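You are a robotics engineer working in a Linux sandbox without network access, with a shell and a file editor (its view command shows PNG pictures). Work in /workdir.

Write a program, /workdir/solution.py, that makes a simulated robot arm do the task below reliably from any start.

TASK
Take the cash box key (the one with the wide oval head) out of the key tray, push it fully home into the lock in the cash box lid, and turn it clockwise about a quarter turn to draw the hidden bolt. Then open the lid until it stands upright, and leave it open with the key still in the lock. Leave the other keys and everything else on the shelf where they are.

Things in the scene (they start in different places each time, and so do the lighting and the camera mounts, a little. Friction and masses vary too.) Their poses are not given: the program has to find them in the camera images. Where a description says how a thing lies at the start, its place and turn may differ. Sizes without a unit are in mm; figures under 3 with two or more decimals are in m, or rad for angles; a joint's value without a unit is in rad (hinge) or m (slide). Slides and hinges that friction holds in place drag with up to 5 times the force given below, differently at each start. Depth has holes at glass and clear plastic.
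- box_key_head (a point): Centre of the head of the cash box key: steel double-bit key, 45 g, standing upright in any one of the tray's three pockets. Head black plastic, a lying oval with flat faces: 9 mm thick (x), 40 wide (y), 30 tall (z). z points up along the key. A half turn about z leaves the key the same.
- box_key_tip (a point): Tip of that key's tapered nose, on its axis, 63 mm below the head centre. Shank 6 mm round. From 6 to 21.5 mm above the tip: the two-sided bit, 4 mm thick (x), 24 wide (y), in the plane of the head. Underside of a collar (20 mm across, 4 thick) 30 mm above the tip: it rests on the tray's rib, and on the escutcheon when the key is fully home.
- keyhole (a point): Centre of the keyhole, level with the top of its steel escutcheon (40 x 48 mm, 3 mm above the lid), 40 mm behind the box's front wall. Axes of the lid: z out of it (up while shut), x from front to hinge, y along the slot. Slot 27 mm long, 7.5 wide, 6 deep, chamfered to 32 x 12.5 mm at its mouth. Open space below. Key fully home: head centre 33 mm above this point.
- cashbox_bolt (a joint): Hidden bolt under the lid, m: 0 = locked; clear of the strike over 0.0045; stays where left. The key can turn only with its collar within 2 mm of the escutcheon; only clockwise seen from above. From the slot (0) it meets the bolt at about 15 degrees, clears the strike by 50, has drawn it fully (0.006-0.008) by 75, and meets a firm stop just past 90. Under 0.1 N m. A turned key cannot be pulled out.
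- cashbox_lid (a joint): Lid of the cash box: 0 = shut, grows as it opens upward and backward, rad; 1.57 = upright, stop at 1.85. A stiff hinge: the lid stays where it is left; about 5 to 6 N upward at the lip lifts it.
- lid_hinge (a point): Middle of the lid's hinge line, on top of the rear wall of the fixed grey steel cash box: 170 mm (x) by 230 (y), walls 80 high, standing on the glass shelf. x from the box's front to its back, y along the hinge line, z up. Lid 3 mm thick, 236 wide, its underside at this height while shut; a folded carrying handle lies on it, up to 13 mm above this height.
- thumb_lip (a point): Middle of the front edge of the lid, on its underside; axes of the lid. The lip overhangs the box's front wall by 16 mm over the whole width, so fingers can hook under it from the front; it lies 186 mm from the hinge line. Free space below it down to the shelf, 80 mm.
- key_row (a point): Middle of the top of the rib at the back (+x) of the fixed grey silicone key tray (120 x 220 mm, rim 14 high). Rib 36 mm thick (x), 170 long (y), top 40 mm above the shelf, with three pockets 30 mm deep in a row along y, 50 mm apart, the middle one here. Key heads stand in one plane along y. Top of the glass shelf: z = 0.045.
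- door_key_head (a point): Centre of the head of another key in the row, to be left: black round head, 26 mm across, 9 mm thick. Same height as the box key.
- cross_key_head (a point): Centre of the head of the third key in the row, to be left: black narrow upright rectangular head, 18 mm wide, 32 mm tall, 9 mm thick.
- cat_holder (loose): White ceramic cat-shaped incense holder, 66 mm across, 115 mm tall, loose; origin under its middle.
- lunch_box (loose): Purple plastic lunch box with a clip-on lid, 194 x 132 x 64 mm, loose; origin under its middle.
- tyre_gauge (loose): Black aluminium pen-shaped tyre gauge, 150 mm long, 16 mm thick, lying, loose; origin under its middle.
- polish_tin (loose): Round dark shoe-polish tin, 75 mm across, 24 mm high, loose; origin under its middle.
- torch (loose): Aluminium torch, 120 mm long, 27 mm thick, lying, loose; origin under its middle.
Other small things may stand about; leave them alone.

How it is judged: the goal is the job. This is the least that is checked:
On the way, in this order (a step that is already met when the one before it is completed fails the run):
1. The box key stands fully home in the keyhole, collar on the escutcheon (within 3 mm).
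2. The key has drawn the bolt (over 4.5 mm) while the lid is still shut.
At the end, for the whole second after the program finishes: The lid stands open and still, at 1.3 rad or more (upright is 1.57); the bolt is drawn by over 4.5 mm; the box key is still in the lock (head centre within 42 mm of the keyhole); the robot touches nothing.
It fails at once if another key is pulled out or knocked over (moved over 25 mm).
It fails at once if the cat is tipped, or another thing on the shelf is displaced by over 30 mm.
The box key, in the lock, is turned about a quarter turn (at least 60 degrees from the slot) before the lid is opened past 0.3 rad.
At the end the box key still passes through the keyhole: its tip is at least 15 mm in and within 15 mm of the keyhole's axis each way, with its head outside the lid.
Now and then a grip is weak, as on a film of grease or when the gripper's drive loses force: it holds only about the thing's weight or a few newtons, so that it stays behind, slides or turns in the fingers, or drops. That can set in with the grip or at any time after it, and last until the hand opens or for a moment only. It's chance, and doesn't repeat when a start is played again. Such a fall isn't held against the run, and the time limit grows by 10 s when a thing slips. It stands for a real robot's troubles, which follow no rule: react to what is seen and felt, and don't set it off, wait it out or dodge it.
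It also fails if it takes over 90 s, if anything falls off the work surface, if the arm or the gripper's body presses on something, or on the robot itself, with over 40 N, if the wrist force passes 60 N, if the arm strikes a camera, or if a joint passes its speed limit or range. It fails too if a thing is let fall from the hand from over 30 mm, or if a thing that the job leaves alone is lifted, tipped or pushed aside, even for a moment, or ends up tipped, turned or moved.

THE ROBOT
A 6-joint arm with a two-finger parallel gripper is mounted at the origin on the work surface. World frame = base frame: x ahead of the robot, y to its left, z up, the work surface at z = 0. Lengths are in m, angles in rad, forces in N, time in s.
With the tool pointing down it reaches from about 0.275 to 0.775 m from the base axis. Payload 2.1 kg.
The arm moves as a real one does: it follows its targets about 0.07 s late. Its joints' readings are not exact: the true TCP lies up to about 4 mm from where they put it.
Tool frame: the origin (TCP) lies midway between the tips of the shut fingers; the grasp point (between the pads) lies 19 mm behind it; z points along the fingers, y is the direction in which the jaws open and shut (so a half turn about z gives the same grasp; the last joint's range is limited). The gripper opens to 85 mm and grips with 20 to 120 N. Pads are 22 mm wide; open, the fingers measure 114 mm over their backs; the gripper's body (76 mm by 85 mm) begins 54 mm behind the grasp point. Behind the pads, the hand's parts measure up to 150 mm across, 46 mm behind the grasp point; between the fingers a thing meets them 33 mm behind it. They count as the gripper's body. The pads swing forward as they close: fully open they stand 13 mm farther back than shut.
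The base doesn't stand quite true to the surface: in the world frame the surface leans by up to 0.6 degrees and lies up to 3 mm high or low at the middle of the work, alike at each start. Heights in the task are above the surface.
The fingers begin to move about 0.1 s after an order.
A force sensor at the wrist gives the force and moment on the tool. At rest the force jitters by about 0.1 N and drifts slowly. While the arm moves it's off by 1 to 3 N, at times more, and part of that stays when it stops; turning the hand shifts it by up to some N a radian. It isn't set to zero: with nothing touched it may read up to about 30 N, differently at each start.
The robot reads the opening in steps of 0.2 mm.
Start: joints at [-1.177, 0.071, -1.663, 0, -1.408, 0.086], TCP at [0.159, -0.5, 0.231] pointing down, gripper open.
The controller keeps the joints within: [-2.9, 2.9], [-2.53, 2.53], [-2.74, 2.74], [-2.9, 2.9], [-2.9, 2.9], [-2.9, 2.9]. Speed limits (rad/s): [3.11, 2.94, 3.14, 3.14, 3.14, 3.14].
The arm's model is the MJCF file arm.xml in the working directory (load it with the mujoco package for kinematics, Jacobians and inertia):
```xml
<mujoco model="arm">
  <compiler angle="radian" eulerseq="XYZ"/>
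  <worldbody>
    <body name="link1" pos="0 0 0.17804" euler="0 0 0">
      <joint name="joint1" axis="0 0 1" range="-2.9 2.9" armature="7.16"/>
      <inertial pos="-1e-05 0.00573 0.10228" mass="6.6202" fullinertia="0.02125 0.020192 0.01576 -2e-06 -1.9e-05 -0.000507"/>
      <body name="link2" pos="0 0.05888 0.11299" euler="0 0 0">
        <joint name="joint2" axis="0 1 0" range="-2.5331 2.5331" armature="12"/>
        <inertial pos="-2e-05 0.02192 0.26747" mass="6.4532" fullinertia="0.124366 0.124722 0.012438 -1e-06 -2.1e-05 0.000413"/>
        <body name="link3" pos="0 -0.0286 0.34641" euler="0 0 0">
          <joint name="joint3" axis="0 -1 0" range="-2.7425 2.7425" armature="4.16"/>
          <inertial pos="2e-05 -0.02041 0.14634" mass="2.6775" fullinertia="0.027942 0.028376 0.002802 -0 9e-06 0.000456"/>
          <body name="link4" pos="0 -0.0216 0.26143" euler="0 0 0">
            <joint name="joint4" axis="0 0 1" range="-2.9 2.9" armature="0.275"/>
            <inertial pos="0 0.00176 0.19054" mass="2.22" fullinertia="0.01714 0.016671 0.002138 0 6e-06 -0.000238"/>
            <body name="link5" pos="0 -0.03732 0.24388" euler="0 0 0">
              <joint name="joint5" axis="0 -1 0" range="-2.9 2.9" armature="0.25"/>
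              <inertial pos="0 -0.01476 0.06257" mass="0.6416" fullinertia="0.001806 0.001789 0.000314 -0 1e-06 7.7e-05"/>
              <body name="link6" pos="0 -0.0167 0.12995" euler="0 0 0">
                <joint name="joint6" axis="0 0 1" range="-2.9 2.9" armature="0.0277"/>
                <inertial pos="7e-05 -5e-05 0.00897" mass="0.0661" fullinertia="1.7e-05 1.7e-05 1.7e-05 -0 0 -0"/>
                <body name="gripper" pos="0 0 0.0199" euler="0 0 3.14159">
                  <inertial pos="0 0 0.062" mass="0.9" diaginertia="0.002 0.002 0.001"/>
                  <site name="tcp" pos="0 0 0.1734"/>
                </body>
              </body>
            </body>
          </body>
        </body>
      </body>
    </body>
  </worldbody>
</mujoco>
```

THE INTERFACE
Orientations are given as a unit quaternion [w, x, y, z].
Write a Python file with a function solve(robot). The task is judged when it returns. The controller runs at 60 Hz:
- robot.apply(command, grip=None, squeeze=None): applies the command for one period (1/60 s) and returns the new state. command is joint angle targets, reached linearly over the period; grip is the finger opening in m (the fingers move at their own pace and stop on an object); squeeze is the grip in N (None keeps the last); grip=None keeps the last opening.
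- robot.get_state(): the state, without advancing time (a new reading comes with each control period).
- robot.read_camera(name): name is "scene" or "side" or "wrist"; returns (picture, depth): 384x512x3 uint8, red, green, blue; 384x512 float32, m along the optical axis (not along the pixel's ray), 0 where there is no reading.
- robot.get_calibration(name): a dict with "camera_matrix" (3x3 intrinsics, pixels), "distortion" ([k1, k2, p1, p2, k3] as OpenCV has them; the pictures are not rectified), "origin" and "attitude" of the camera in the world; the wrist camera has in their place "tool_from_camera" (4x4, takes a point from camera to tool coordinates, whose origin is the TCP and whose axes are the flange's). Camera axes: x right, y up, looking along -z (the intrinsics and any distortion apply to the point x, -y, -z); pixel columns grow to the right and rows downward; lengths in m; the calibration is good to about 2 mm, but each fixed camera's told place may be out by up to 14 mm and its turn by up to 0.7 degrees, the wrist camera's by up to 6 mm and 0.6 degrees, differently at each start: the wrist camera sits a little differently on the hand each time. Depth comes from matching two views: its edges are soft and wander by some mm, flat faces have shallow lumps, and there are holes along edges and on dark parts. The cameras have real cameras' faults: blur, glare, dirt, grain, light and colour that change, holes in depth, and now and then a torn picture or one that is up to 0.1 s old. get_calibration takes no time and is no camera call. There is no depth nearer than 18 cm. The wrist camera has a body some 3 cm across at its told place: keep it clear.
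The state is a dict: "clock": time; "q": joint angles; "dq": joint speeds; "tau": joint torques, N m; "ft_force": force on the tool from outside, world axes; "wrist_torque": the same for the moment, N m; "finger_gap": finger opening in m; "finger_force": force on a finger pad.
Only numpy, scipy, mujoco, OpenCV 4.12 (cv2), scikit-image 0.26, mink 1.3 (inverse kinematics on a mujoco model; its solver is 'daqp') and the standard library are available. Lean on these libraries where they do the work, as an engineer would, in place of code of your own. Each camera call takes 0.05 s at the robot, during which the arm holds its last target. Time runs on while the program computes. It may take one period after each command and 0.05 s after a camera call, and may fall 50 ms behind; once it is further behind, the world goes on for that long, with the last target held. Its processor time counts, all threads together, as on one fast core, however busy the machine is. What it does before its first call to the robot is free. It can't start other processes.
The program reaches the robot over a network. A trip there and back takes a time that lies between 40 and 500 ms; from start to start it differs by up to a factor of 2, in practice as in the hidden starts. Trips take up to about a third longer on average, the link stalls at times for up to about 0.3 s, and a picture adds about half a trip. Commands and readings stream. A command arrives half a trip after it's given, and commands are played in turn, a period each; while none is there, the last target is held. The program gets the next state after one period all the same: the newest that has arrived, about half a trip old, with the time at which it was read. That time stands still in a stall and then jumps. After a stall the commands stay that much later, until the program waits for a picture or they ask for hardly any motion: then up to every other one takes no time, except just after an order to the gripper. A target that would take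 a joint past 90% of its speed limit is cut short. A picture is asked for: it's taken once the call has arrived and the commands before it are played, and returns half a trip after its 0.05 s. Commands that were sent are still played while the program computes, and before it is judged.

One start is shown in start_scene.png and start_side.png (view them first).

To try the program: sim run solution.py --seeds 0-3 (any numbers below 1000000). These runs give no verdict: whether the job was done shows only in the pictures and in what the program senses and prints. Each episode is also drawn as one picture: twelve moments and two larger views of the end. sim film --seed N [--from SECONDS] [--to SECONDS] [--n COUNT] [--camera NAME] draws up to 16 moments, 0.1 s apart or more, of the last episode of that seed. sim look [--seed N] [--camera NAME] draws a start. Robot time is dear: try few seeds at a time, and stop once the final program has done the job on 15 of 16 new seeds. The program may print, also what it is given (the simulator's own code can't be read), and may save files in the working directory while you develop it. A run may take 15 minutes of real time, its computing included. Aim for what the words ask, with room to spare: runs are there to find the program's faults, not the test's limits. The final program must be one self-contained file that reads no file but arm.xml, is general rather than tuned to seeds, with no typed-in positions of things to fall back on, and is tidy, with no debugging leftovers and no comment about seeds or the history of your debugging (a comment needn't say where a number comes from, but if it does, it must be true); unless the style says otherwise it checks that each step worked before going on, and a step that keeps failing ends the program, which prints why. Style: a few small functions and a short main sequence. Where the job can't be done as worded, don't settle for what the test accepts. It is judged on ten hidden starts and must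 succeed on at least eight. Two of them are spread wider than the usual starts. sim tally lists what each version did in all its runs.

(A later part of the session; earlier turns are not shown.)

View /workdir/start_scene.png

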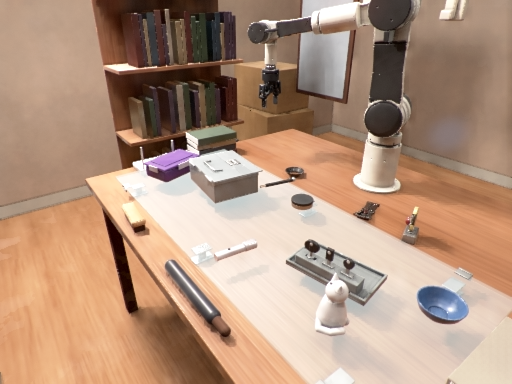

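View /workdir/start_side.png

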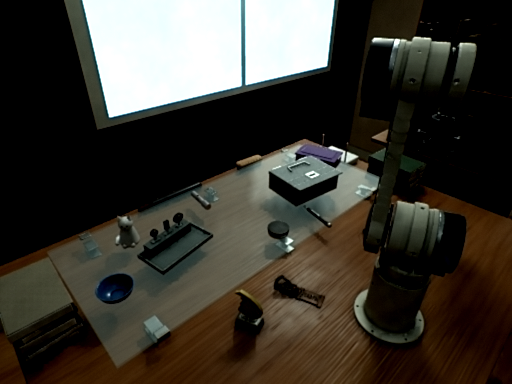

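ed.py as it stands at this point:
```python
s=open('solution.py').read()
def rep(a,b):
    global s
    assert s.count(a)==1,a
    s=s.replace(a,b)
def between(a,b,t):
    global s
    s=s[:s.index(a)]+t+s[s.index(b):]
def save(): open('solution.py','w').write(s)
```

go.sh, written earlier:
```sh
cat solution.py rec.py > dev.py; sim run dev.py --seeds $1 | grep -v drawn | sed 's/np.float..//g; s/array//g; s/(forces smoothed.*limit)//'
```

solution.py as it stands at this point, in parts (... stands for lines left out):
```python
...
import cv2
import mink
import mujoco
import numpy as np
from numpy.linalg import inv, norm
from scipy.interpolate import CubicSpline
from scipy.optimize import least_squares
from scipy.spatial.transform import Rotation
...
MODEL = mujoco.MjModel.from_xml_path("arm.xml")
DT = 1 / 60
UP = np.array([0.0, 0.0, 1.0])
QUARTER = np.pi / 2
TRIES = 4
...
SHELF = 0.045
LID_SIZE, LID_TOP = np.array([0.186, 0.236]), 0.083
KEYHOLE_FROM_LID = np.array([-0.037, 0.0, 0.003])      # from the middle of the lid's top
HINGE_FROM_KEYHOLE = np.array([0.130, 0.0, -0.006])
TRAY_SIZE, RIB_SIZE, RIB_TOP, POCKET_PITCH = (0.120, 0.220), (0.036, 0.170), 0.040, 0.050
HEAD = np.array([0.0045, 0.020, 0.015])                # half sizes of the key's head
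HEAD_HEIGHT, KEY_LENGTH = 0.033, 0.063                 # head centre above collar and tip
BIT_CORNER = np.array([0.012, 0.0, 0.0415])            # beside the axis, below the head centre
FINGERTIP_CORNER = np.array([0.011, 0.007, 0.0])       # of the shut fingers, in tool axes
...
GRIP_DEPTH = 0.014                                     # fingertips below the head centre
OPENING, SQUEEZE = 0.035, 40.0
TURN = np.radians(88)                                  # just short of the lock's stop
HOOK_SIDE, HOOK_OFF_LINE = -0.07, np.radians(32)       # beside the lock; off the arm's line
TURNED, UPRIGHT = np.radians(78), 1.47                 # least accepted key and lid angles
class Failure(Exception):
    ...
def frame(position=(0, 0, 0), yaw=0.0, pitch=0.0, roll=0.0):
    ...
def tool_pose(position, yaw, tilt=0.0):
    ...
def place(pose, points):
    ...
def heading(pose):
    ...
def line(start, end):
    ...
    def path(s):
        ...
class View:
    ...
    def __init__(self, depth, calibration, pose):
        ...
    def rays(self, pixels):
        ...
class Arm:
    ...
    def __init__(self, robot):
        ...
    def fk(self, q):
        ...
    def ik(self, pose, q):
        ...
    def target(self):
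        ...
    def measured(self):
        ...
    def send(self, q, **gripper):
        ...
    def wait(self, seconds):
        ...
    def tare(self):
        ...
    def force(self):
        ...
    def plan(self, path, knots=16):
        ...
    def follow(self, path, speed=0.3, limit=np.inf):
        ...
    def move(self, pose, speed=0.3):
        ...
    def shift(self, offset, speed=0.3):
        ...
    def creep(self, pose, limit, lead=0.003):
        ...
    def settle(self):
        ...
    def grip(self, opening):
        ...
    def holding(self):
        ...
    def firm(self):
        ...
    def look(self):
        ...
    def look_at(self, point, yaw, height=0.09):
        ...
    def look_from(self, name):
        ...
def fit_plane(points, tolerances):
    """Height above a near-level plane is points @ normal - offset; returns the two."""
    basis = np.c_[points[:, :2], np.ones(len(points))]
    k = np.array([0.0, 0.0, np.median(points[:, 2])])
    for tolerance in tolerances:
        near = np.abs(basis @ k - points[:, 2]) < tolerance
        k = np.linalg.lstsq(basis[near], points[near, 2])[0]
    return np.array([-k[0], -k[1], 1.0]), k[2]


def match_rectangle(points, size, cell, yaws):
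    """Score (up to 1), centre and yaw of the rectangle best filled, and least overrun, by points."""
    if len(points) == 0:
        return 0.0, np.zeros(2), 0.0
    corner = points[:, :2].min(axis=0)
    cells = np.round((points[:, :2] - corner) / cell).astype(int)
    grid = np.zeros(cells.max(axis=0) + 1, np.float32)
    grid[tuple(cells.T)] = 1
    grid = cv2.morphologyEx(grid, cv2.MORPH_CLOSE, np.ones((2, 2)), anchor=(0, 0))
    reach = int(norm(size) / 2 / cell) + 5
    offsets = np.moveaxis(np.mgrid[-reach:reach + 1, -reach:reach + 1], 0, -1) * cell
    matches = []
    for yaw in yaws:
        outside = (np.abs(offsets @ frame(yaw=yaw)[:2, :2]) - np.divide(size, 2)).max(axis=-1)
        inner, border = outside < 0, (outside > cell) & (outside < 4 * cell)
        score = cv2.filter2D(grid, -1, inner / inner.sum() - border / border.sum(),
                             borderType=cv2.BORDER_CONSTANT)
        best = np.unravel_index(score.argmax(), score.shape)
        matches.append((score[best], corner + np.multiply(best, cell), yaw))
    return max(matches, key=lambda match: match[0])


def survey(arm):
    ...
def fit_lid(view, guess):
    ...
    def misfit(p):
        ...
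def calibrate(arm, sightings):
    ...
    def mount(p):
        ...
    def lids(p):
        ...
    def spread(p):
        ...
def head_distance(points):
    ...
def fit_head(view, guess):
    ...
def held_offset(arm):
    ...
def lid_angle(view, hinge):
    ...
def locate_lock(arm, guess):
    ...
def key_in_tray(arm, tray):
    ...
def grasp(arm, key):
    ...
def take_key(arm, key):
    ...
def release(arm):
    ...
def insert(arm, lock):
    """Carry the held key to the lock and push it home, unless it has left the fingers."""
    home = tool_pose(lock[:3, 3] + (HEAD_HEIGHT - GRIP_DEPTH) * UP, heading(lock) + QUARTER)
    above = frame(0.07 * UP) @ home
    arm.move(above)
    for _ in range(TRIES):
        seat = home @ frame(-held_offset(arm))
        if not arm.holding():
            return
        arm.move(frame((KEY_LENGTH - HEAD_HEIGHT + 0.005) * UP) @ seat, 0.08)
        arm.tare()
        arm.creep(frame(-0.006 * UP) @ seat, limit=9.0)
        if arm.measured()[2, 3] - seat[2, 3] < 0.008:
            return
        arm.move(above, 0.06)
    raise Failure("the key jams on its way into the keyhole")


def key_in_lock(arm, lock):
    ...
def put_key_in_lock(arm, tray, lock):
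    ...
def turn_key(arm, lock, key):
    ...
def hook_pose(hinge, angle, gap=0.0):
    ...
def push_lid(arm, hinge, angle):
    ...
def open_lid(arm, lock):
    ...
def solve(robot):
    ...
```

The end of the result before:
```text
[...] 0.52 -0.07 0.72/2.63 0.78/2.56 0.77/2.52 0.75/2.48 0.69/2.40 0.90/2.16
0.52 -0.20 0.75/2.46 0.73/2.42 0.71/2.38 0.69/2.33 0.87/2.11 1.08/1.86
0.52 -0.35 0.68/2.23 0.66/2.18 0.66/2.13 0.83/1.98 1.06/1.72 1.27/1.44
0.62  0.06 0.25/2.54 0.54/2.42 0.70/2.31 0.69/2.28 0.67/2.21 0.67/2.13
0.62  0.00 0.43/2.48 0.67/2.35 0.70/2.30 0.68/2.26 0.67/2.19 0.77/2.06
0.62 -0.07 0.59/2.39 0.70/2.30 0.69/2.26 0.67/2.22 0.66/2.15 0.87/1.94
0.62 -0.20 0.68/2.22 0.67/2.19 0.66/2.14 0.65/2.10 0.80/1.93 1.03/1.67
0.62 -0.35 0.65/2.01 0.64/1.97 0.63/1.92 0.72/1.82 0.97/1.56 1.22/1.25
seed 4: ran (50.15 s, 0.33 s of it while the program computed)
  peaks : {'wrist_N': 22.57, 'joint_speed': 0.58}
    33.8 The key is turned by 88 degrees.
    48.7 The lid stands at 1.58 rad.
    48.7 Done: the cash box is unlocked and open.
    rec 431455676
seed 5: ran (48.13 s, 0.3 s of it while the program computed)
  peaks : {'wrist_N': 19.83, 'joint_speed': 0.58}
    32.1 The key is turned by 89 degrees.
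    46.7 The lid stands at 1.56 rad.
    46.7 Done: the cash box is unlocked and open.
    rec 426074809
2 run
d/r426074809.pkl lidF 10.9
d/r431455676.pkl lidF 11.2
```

```bash
cd /workdir; python - <<'E'
from ed import *
rep('''        seat = home @ frame(-held_offset(arm))
        if not arm.holding():
            return
''','''        offset = held_offset(arm)
        if not arm.holding():
            return
        if norm(offset) > 0.003 or not arm.firm():
            print(f"The grip has been weak; the key has moved {1000 * norm(offset):.0f} mm in it.")
        seat = home @ frame(-offset)
''')
rep('''    """Height above a near-level plane is points @ normal - offset; returns the two."""''','''    """Normal and offset of a near-level plane: height above it is points @ normal - offset."""''')
rep('''    """Score (up to 1), centre and yaw of the rectangle best filled, and least overrun, by points."""''','''    """Score (up to 1), centre and yaw of the rectangle that the points fill but do not overrun."""''')
save()
E
sed -n '1,45p;75,215p' solution.py; wc -l solution.py; sim run solution.py --seeds 100-107 | sed 's/(forces smoothed.*limit)//' | grep -v printed
```

```text
"""Unlock the cash box with the oval-headed key and open its lid.

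The fixed cameras find the box and the tray roughly; the wrist camera, calibrated against
the lid's outline, does the fine work. Poses are 4x4 matrices; units are m, rad, N and s.
"""
import cv2
import mink
import mujoco
import numpy as np
from numpy.linalg import inv, norm
from scipy.interpolate import CubicSpline
from scipy.optimize import least_squares
from scipy.spatial.transform import Rotation

cv2.setNumThreads(1)
MODEL = mujoco.MjModel.from_xml_path("arm.xml")
DT = 1 / 60
UP = np.array([0.0, 0.0, 1.0])
QUARTER = np.pi / 2
TRIES = 4

# Dimensions of the things.
SHELF = 0.045
LID_SIZE, LID_TOP = np.array([0.186, 0.236]), 0.083
KEYHOLE_FROM_LID = np.array([-0.037, 0.0, 0.003])      # from the middle of the lid's top
HINGE_FROM_KEYHOLE = np.array([0.130, 0.0, -0.006])
TRAY_SIZE, RIB_SIZE, RIB_TOP, POCKET_PITCH = (0.120, 0.220), (0.036, 0.170), 0.040, 0.050
HEAD = np.array([0.0045, 0.020, 0.015])                # half sizes of the key's head
HEAD_HEIGHT, KEY_LENGTH = 0.033, 0.063                 # head centre above collar and tip
BIT_CORNER = np.array([0.012, 0.0, 0.0415])            # beside the axis, below the head centre
FINGERTIP_CORNER = np.array([0.011, 0.007, 0.0])       # of the shut fingers, in tool axes

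# How they are handled.
GRIP_DEPTH = 0.014                                     # fingertips below the head centre
OPENING, SQUEEZE = 0.035, 40.0
TURN = np.radians(88)                                  # just short of the lock's stop
HOOK_SIDE, HOOK_OFF_LINE = -0.07, np.radians(32)       # beside the lock; off the arm's line
TURNED, UPRIGHT = np.radians(78), 1.47                 # least accepted key and lid angles


class Failure(Exception):
    """A step that cannot be completed."""


# ---------------------------------------------------------------- geometry
    return path


# ---------------------------------------------------------------- robot

class View:
    """A depth picture and the pose of the camera that took it."""

    def __init__(self, depth, calibration, pose):
        self.depth, self.calibration, self.pose = depth, calibration, pose
        self.points = pose[:3, 3] + self.rays(np.argwhere(depth)[:, ::-1]) * depth[depth > 0, None]

    def rays(self, pixels):
        xy = cv2.undistortPoints(pixels[:, None].astype(float), self.calibration["camera_matrix"],
                                 self.calibration["distortion"])[:, 0]
        return np.c_[xy[:, 0], -xy[:, 1], -np.ones(len(xy))] @ self.pose[:3, :3].T


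class Arm:
    """Smooth and force-guarded tool motion, the gripper and the cameras."""

    def __init__(self, robot):
        self.robot = robot
        self.config = mink.Configuration(MODEL)
        self.task = mink.FrameTask("tcp", "site", position_cost=1.0, orientation_cost=0.3)
        self.limits = [mink.ConfigurationLimit(MODEL)]
        self.state = robot.get_state()
        self.q = np.array(self.state["q"])
        self.rest = self.state["ft_force"]
        self.calibration = robot.get_calibration("wrist")
        self.mount = np.array(self.calibration["tool_from_camera"])

    def fk(self, q):
        self.config.update(q)
        return self.config.get_transform_frame_to_world("tcp", "site").as_matrix()

    def ik(self, pose, q):
        self.config.update(q)
        self.task.set_target(mink.SE3.from_matrix(pose))
        for _ in range(40):
            if np.abs(self.task.compute_error(self.config)).max() < 2e-5:
                return self.config.q
            step = mink.solve_ik(self.config, [self.task], 1.0, "daqp", 1e-6, limits=self.limits)
            self.config.integrate_inplace(step, 0.4 / max(0.4, np.abs(step).max()))
        raise Failure(f"the pose at {pose[:3, 3].round(3)} is out of reach")

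    def target(self):
        return self.fk(self.q)

    def measured(self):
        return self.fk(self.state["q"])

    def send(self, q, **gripper):
        self.q = q
        self.state = self.robot.apply(q, **gripper)

    def wait(self, seconds):
        for _ in range(round(seconds / DT)):
            self.send(self.q)

    def tare(self):
        """Take the present force reading as that of the free hand."""
        self.rest = self.state["ft_force"]

    def force(self):
        return self.state["ft_force"] - self.rest

    def plan(self, path, knots=16):
        """The joint path for a tool path, and the tool path's length."""
        progress = np.linspace(0, 1, knots)
        poses, joints = np.array([path(s) for s in progress]), [self.q]
        for pose in poses[1:]:
            joints.append(self.ik(pose, joints[-1]))
        return CubicSpline(progress, joints), norm(np.diff(poses[:, :3, 3], axis=0), axis=1).sum()

    def follow(self, path, speed=0.3, limit=np.inf):
        """Follow a path with minimum jerk; a force above limit cuts it short."""
        joints, length = self.plan(path)
        sweep = np.abs(joints(np.linspace(0, 1, 50), 1)).max()
        tool_time = max(length / speed, 2.2 * length ** 0.5)    # bounds speed and acceleration
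        joint_time = max(sweep, 0.9 * sweep ** 0.5)
        steps = round(max(0.3, tool_time, joint_time) / DT)
        for t in np.arange(1, steps + 1) / steps:
            self.send(joints(t ** 3 * (10 - 15 * t + 6 * t * t)))
            if norm(self.force()) > limit:
                return

    def move(self, pose, speed=0.3):
        self.follow(line(self.target(), pose), speed)

    def shift(self, offset, speed=0.3):
        self.move(frame(offset) @ self.target(), speed)

    def creep(self, pose, limit, lead=0.003):
        """Move straight towards a pose until something resists with over limit; True if it did.

        The target stays within lead of the reported position, so the overshoot after a
        contact is bounded however slow the link is.
        """
        joints, length = self.plan(line(self.target(), pose), 5)
        backward = (self.target() - pose)[:3, 3] / length
        s, over, arrived = 0.0, 0, 0
        while over < 3:
            if arrived * DT > 0.5:
                return False
            ahead = norm((self.target() - self.measured())[:3, 3])
            s = min(1.0, s + max(0.001, 0.03 * (1 - ahead / lead)) * DT / length)
            self.send(joints(s))
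            force = self.force()
            over = over + 1 if force @ backward > limit or norm(force) > limit + 15 else 0
            arrived += s == 1
        self.move(self.measured())
        return True

    def settle(self):
        """Wait until the readings show the arm at its target."""
        for _ in range(round(1.5 / DT)):
            self.send(self.q)
            if np.abs(self.state["q"] - self.q).max() < 0.002 and norm(self.state["dq"]) < 0.02:
                return

    def grip(self, opening):
        """Order the fingers to an opening and wait until they reach it or press on something."""
        self.send(self.q, grip=opening, squeeze=SQUEEZE)
        for _ in range(round(2.0 / DT)):
            self.send(self.q)
            pressing = opening == 0 and self.state["finger_force"] > 0.8 * SQUEEZE
            if pressing or abs(self.state["finger_gap"] - opening) < 0.001:
                break
        self.wait(0.1)

    def holding(self):
        return self.state["finger_gap"] > 0.004

    def firm(self):
        return self.holding() and self.state["finger_force"] > SQUEEZE / 2

    def look(self):
        self.wait(0.35)
        depth = self.robot.read_camera("wrist")[1]
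        self.state = self.robot.get_state()
569 solution.py
seed 100: ran (46.33 s, 0.17 s of it while the program computed)
  peaks : {'wrist_N': 21.22, 'joint_speed': 0.58}
    The key is turned by 90 degrees.
    The lid stands at 1.56 rad.
    Done: the cash box is unlocked and open.
seed 101: ran (50.73 s, 0.19 s of it while the program computed)
  peaks : {'wrist_N': 22.96, 'joint_speed': 0.58}
    The key is turned by 88 degrees.
    The lid stands at 1.54 rad.
    Done: the cash box is unlocked and open.
seed 102: ran (47.12 s, 0.18 s of it while the program computed)
  peaks : {'wrist_N': 22.35, 'joint_speed': 0.58}
    The key is turned by 89 degrees.
    The lid stands at 1.58 rad.
    Done: the cash box is unlocked and open.
seed 103: ran (48.2 s, 0.14 s of it while the program computed)
  peaks : {'wrist_N': 22.77, 'joint_speed': 0.58}
    The key is turned by 89 degrees.
    The lid stands at 1.56 rad.
    Done: the cash box is unlocked and open.
seed 104: ran (52.1 s, 0.14 s of it while the program computed)
  peaks : {'wrist_N': 22.9, 'joint_speed': 0.58}
    The key is turned by 87 degrees.
    The lid stands at 1.54 rad.
    Done: the cash box is unlocked and open.
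seed 105: ran (48.18 s, 0.19 s of it while the program computed)
  peaks : {'wrist_N': 26.81, 'joint_speed': 0.58}
    The key is turned by 88 degrees.
    The lid stands at 1.56 rad.
    Done: the cash box is unlocked and open.
seed 106: ran (51.98 s, 0.2 s of it while the program computed)
  peaks : {'wrist_N': 22.92, 'joint_speed': 0.58}
    The key is turned by 89 degrees.
    The lid stands at 1.54 rad.
    Done: the cash box is unlocked and open.
seed 107: ran (49.67 s, 0.18 s of it while the program computed)
  peaks : {'wrist_N': 23.77, 'joint_speed': 0.58}
    The key is turned by 89 degrees.
    The lid stands at 1.56 rad.
    Done: the cash box is unlocked and open.
seed 100 drawn, picture: /workdir/pics/film_41_100.png
seed 101 drawn, picture: /workdir/pics/film_41_101.png
seed 102 drawn, picture: /workdir/pics/film_41_102.png
seed 103 drawn, picture: /workdir/pics/film_41_103.png
seed 104 drawn, picture: /workdir/pics/film_41_104.png
seed 105 drawn, picture: /workdir/pics/film_41_105.png
seed 106 drawn, picture: /workdir/pics/film_41_106.png
seed 107 drawn, picture: /workdir/pics/film_41_107.png
8 run
```

```bash
cd /workdir; python - <<'E'
from ed import *
rep('''        The target stays within lead of the reported position, so the overshoot after a
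        contact is bounded however slow the link is.''','''        The target slows to a crawl once it is lead ahead of the reported position, so a
        slow link does not add to the overshoot after a contact.''')
save()
E
sim run solution.py --seeds 108-115 | sed 's/(forces smoothed.*limit)//' | grep -v -e printed -e drawn; python - <<'E'
import cv2,glob,numpy as np
for o,r in enumerate((range(100,108),range(108,116))):
    T=[]
    for s in r:
        I=cv2.imread(glob.glob(f'pics/film_*_{s}.png')[-1])
        t=np.hstack([np.vstack([I[:225,:300],I[450:675,900:]]),I[675:,600:]]);cv2.putText(t,str(s),(310,440),0,1,(0,0,255),2);T.append(t)
    cv2.imwrite(f'm{o}.png',np.vstack([np.hstack(T[i:i+2]) for i in range(0,8,2)]))
E
```

View /workdir/m0.png

View /workdir/m1.png

```text
seed 108: ran (50.73 s, 0.13 s of it while the program computed)
  peaks : {'wrist_N': 21.13, 'joint_speed': 0.58}
    The key is turned by 89 degrees.
    The lid stands at 1.56 rad.
    Done: the cash box is unlocked and open.
seed 109: ran (47.23 s, 0.17 s of it while the program computed)
  peaks : {'wrist_N': 21.64, 'joint_speed': 0.58}
    The key is turned by 89 degrees.
    The lid stands at 1.56 rad.
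    Done: the cash box is unlocked and open.
seed 110: ran (45.95 s, 0.15 s of it while the program computed)
  peaks : {'wrist_N': 22.03, 'joint_speed': 0.58}
    The key is turned by 89 degrees.
    The lid stands at 1.54 rad.
    Done: the cash box is unlocked and open.
seed 111: ran (49.19 s, 0.21 s of it while the program computed)
  peaks : {'wrist_N': 21.54, 'joint_speed': 0.58}
    The key is turned by 88 degrees.
    The lid stands at 1.56 rad.
    Done: the cash box is unlocked and open.
seed 112: ran (52.07 s, 0.1 s of it while the program computed)
  peaks : {'wrist_N': 26.27, 'joint_speed': 0.58}
    The key is turned by 90 degrees.
    The lid stands at 1.56 rad.
    Done: the cash box is unlocked and open.
seed 113: ran (49.8 s, 0.17 s of it while the program computed)
  peaks : {'wrist_N': 24.01, 'joint_speed': 0.58}
    The key is turned by 89 degrees.
    The lid stands at 1.56 rad.
    Done: the cash box is unlocked and open.
seed 114: ran (49.03 s, 0.17 s of it while the program computed)
  peaks : {'wrist_N': 22.41, 'joint_speed': 0.58}
    The key is turned by 90 degrees.
    The lid stands at 1.56 rad.
    Done: the cash box is unlocked and open.
seed 115: ran (52.05 s, 0.18 s of it while the program computed)
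  peaks : {'wrist_N': 23.54, 'joint_speed': 0.58}
    The key is turned by 88 degrees.
    The lid stands at 1.58 rad.
    Done: the cash box is unlocked and open.
8 run
```

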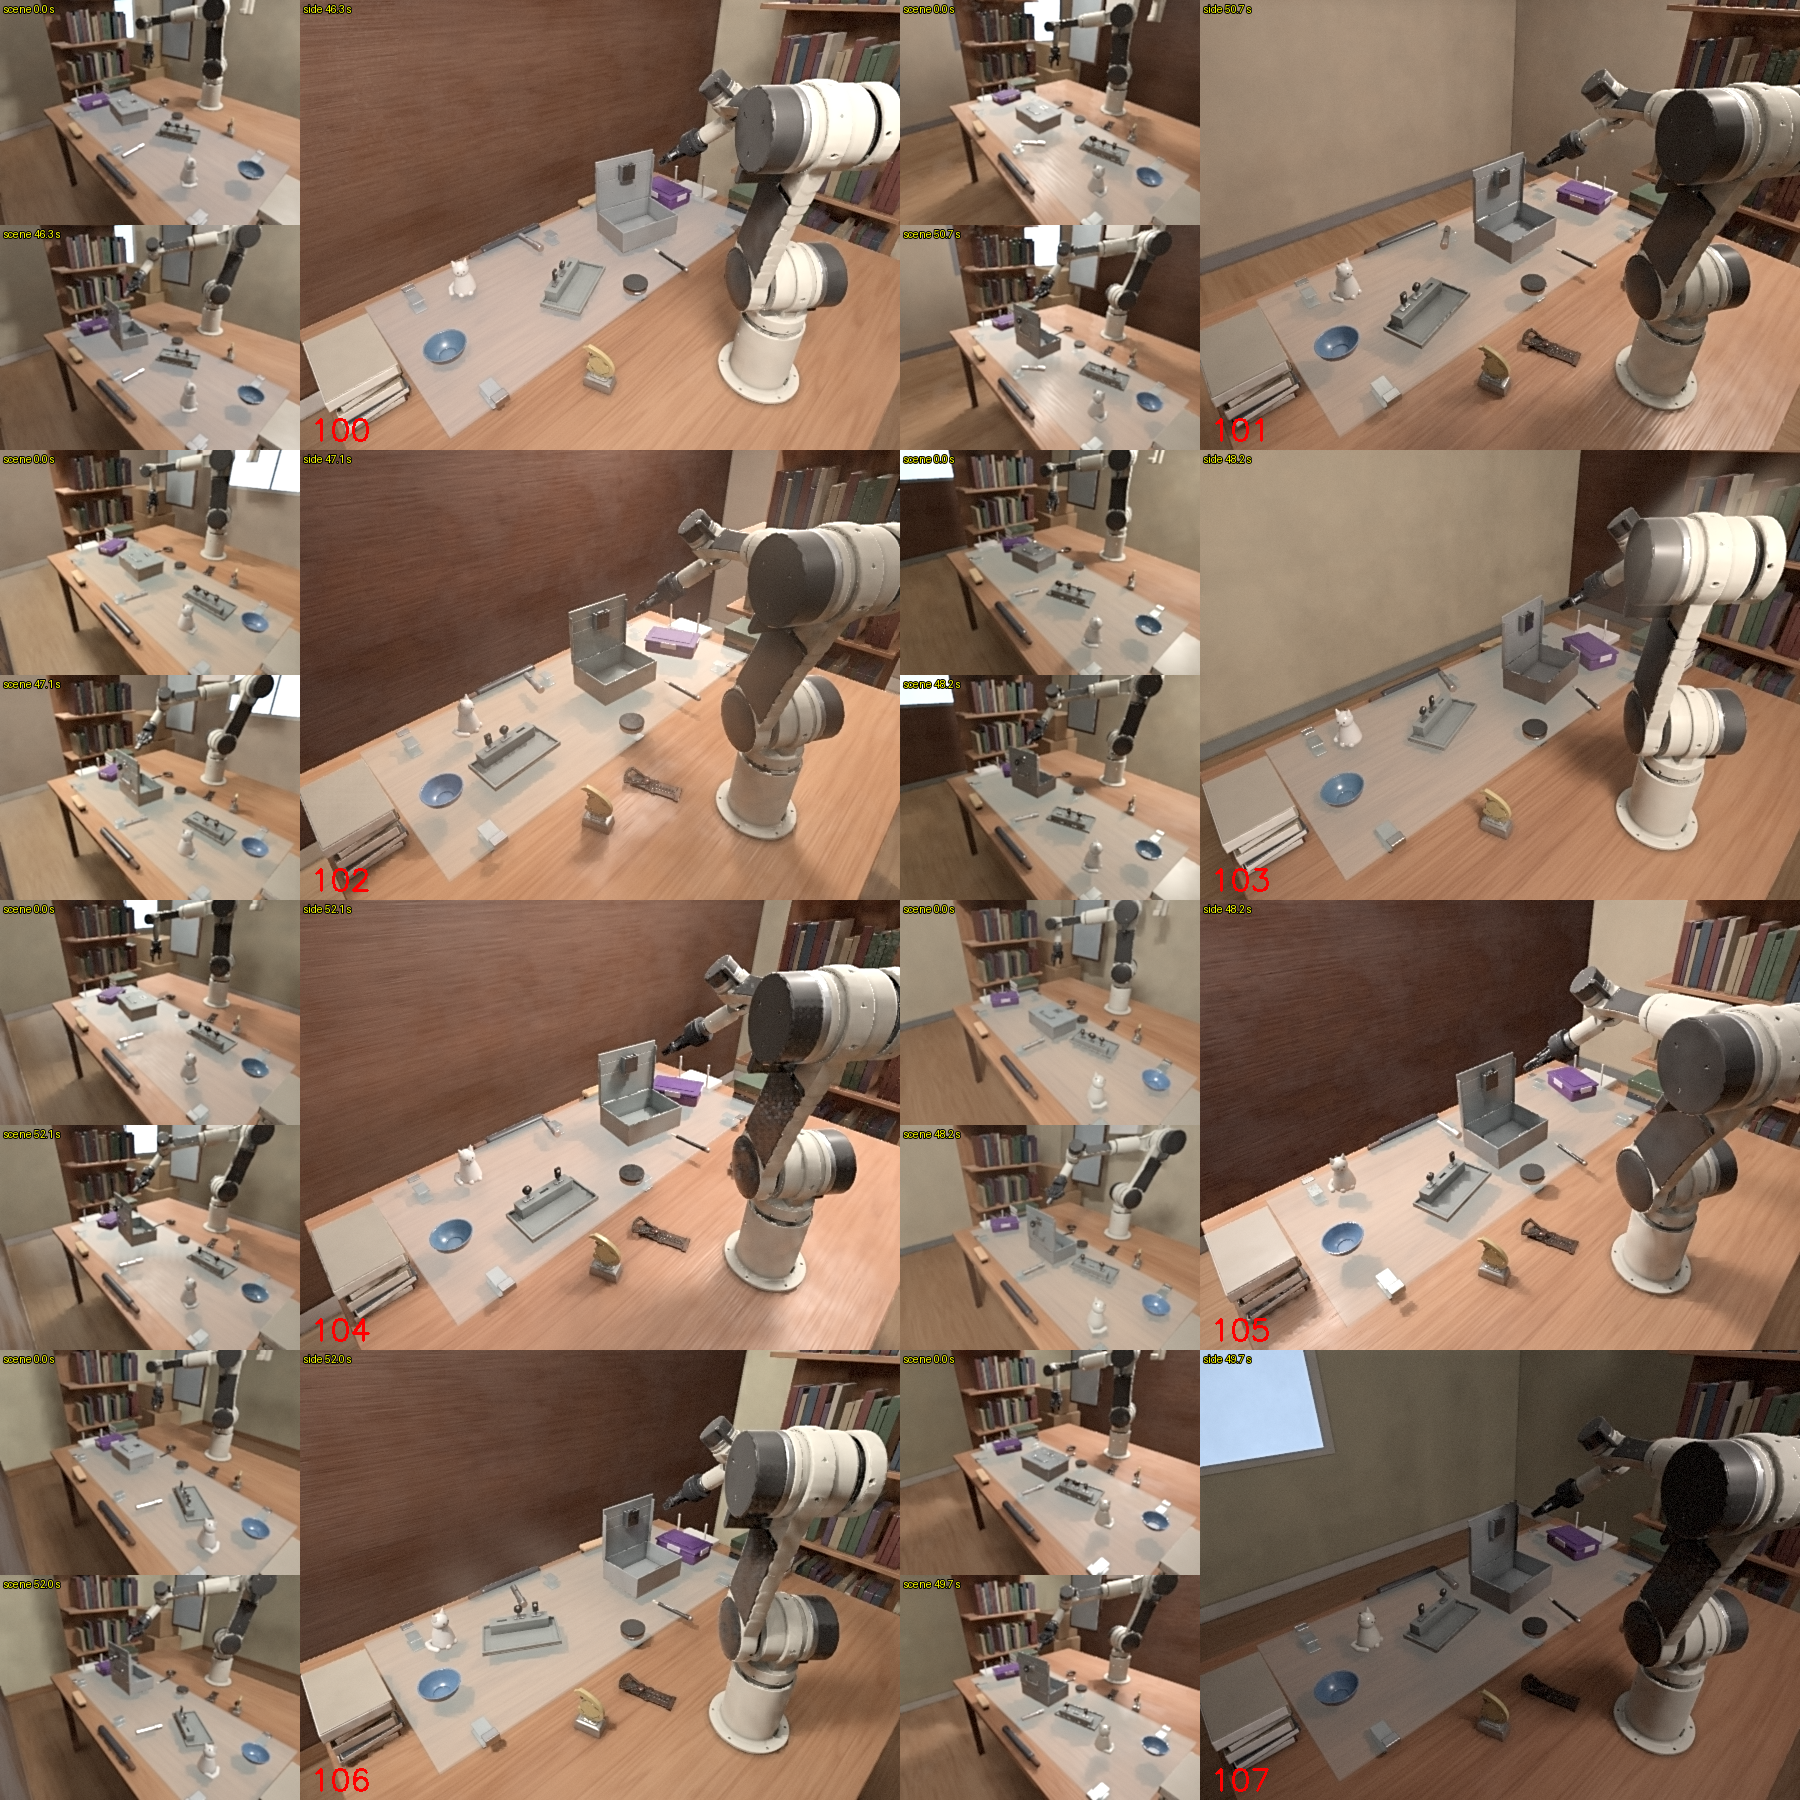

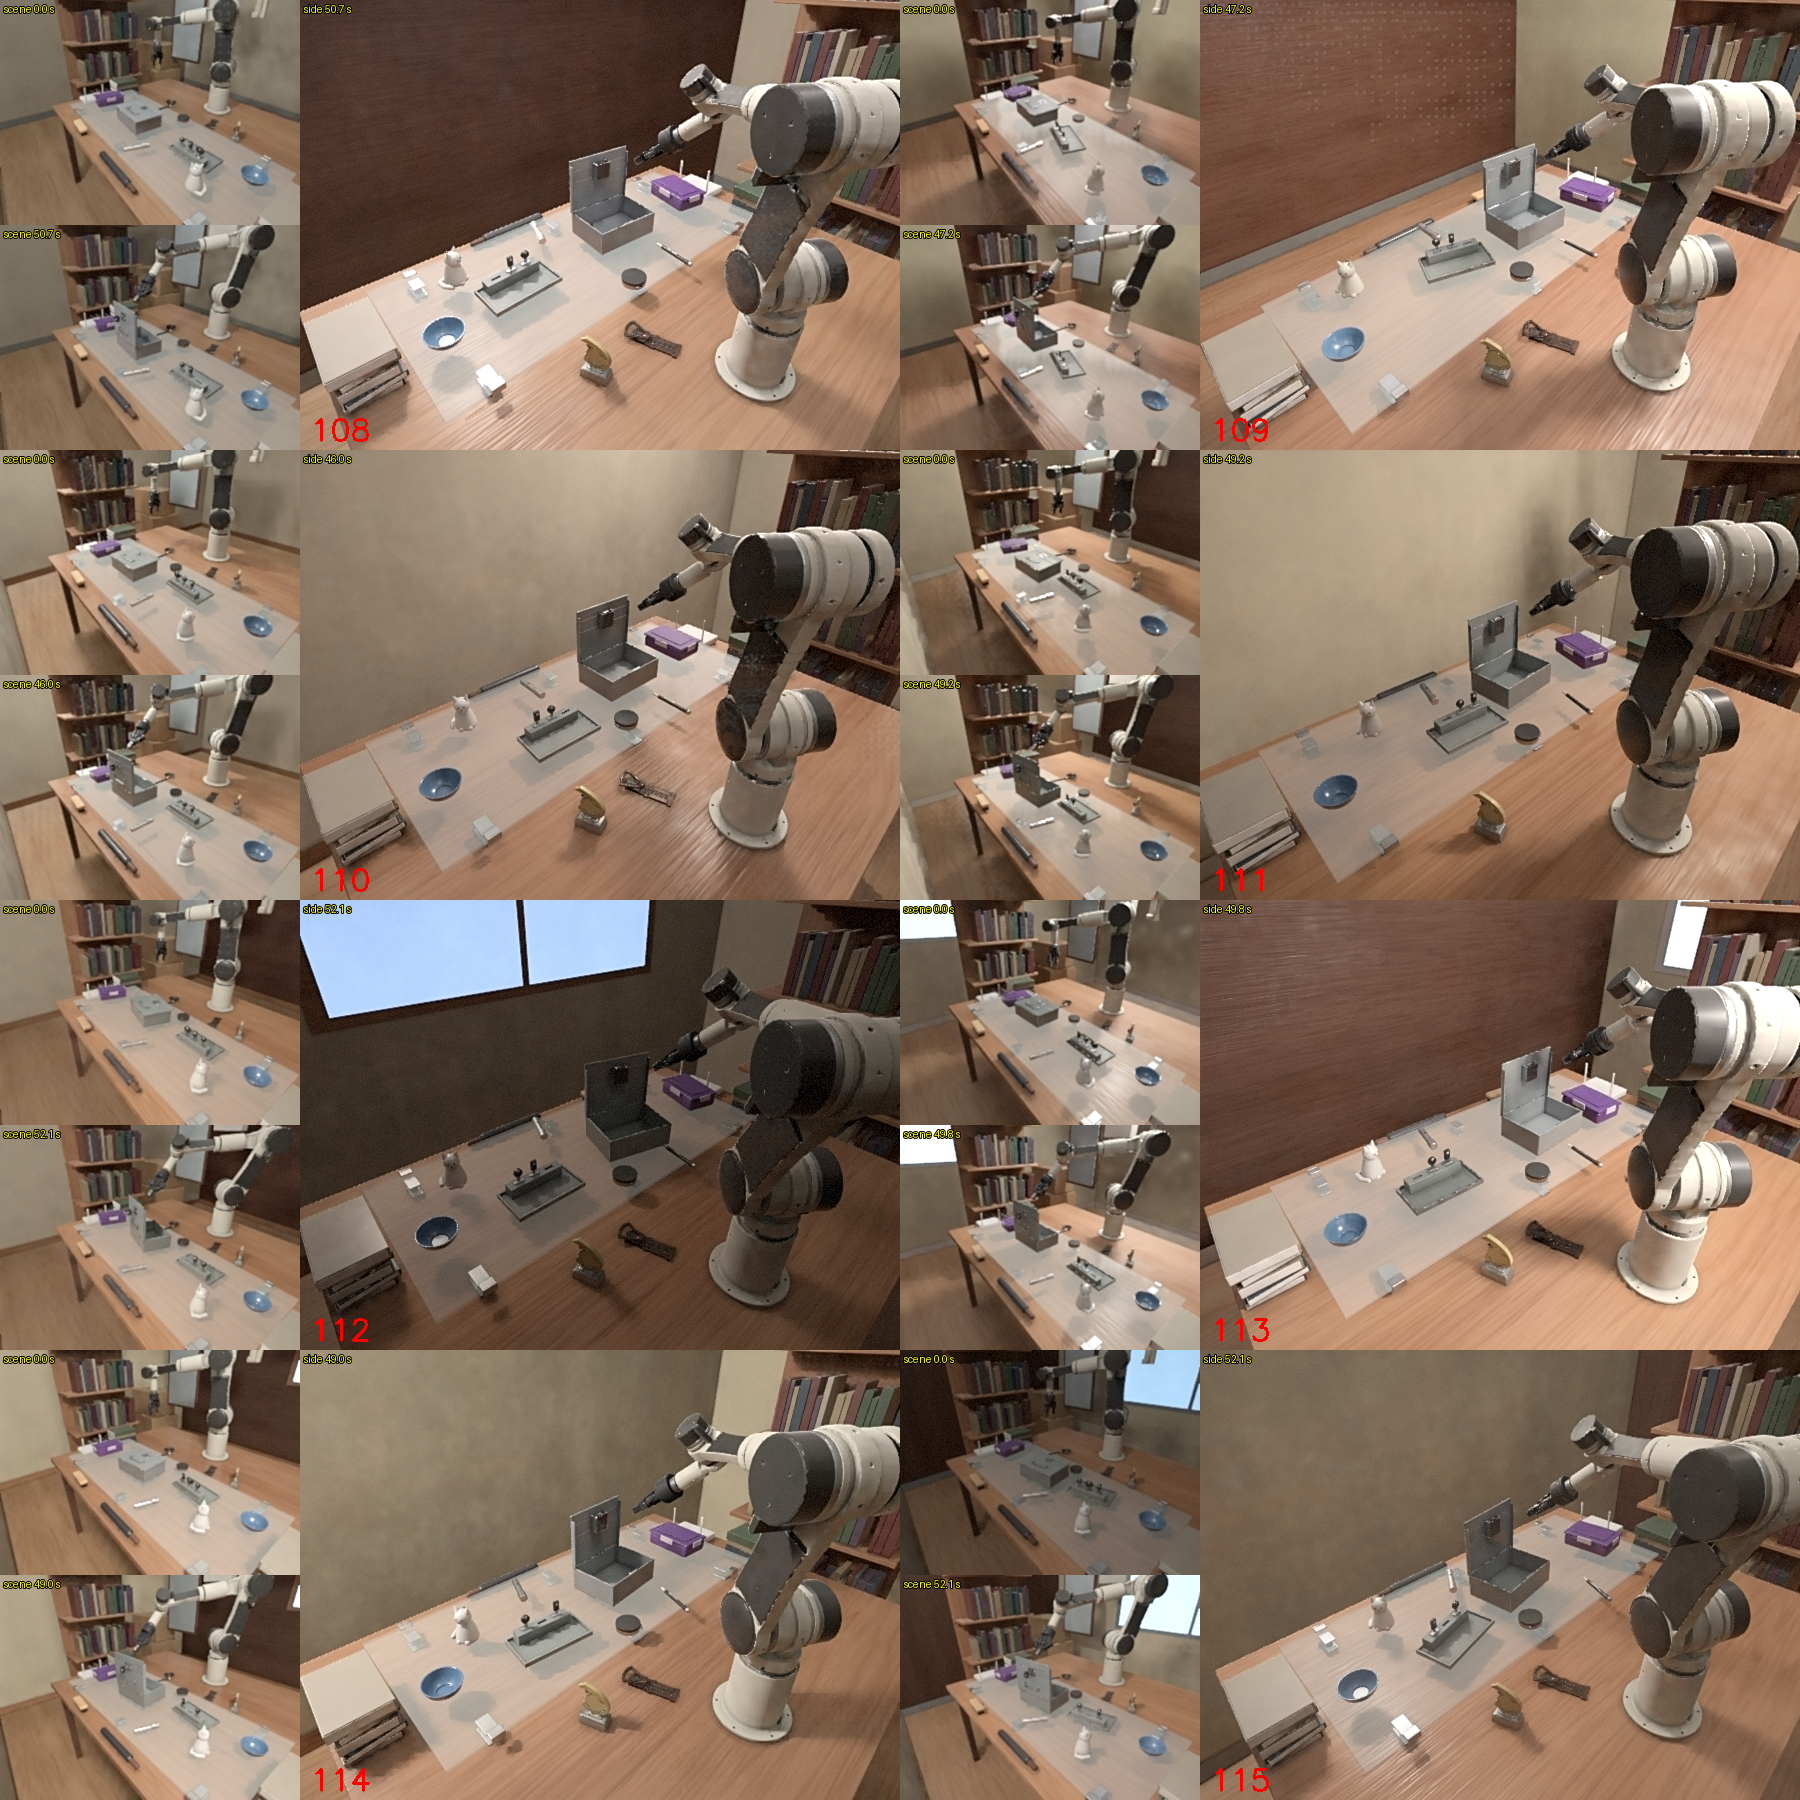

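```bash
cd /workdir; sim tally; rm -rf d __pycache__ base.py cap0.py cap1.py coarse.py dev.py ed.py go.sh inj.py lf.py m*.png p1.py rec.py s.py show.py t.py v.py; ls; grep -n -i -e '#D' -e seed solution.py
```

```text
version 1, cap0.py: 3 runs, on seeds 0-2; peak wrist force 0 N, highest fall 0 mm, largest shift of a thing to be left alone 0 mm
version 2, cap1.py: 4 runs, on seeds 0-3; peak wrist force 2 N, highest fall 0 mm, largest shift of a thing to be left alone 0 mm
version 3, dev.py: 2 runs, on seeds 0-1; peak wrist force 60 N, highest fall 0 mm, largest shift of a thing to be left alone 0 mm
version 4, dev.py: 4 runs, on seeds 1-4; peak wrist force 30 N, highest fall 0 mm, largest shift of a thing to be left alone 0 mm
version 5, dev.py: 8 runs, on seeds 1-2,4-9; peak wrist force 26 N, highest fall 0 mm, largest shift of a thing to be left alone 0 mm
version 6, dev.py: 8 runs, on seeds 7,10-16; peak wrist force 25 N, highest fall 0 mm, largest shift of a thing to be left alone 0 mm
version 7, dev.py: 2 runs, on seeds 17-18; peak wrist force 24 N, highest fall 0 mm, largest shift of a thing to be left alone 0 mm
version 8, dev.py: 2 runs, on seeds 4-5; peak wrist force 23 N, highest fall 0 mm, largest shift of a thing to be left alone 0 mm
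version 9, solution.py: 8 runs, on seeds 100-107; peak wrist force 27 N, highest fall 0 mm, largest shift of a thing to be left alone 0 mm
version 10, solution.py as it stands: 8 runs, on seeds 108-115; peak wrist force 26 N, highest fall 0 mm, largest shift of a thing to be left alone 0 mm
arm.xml
pics
solution.py
start_scene.png
start_side.png
```

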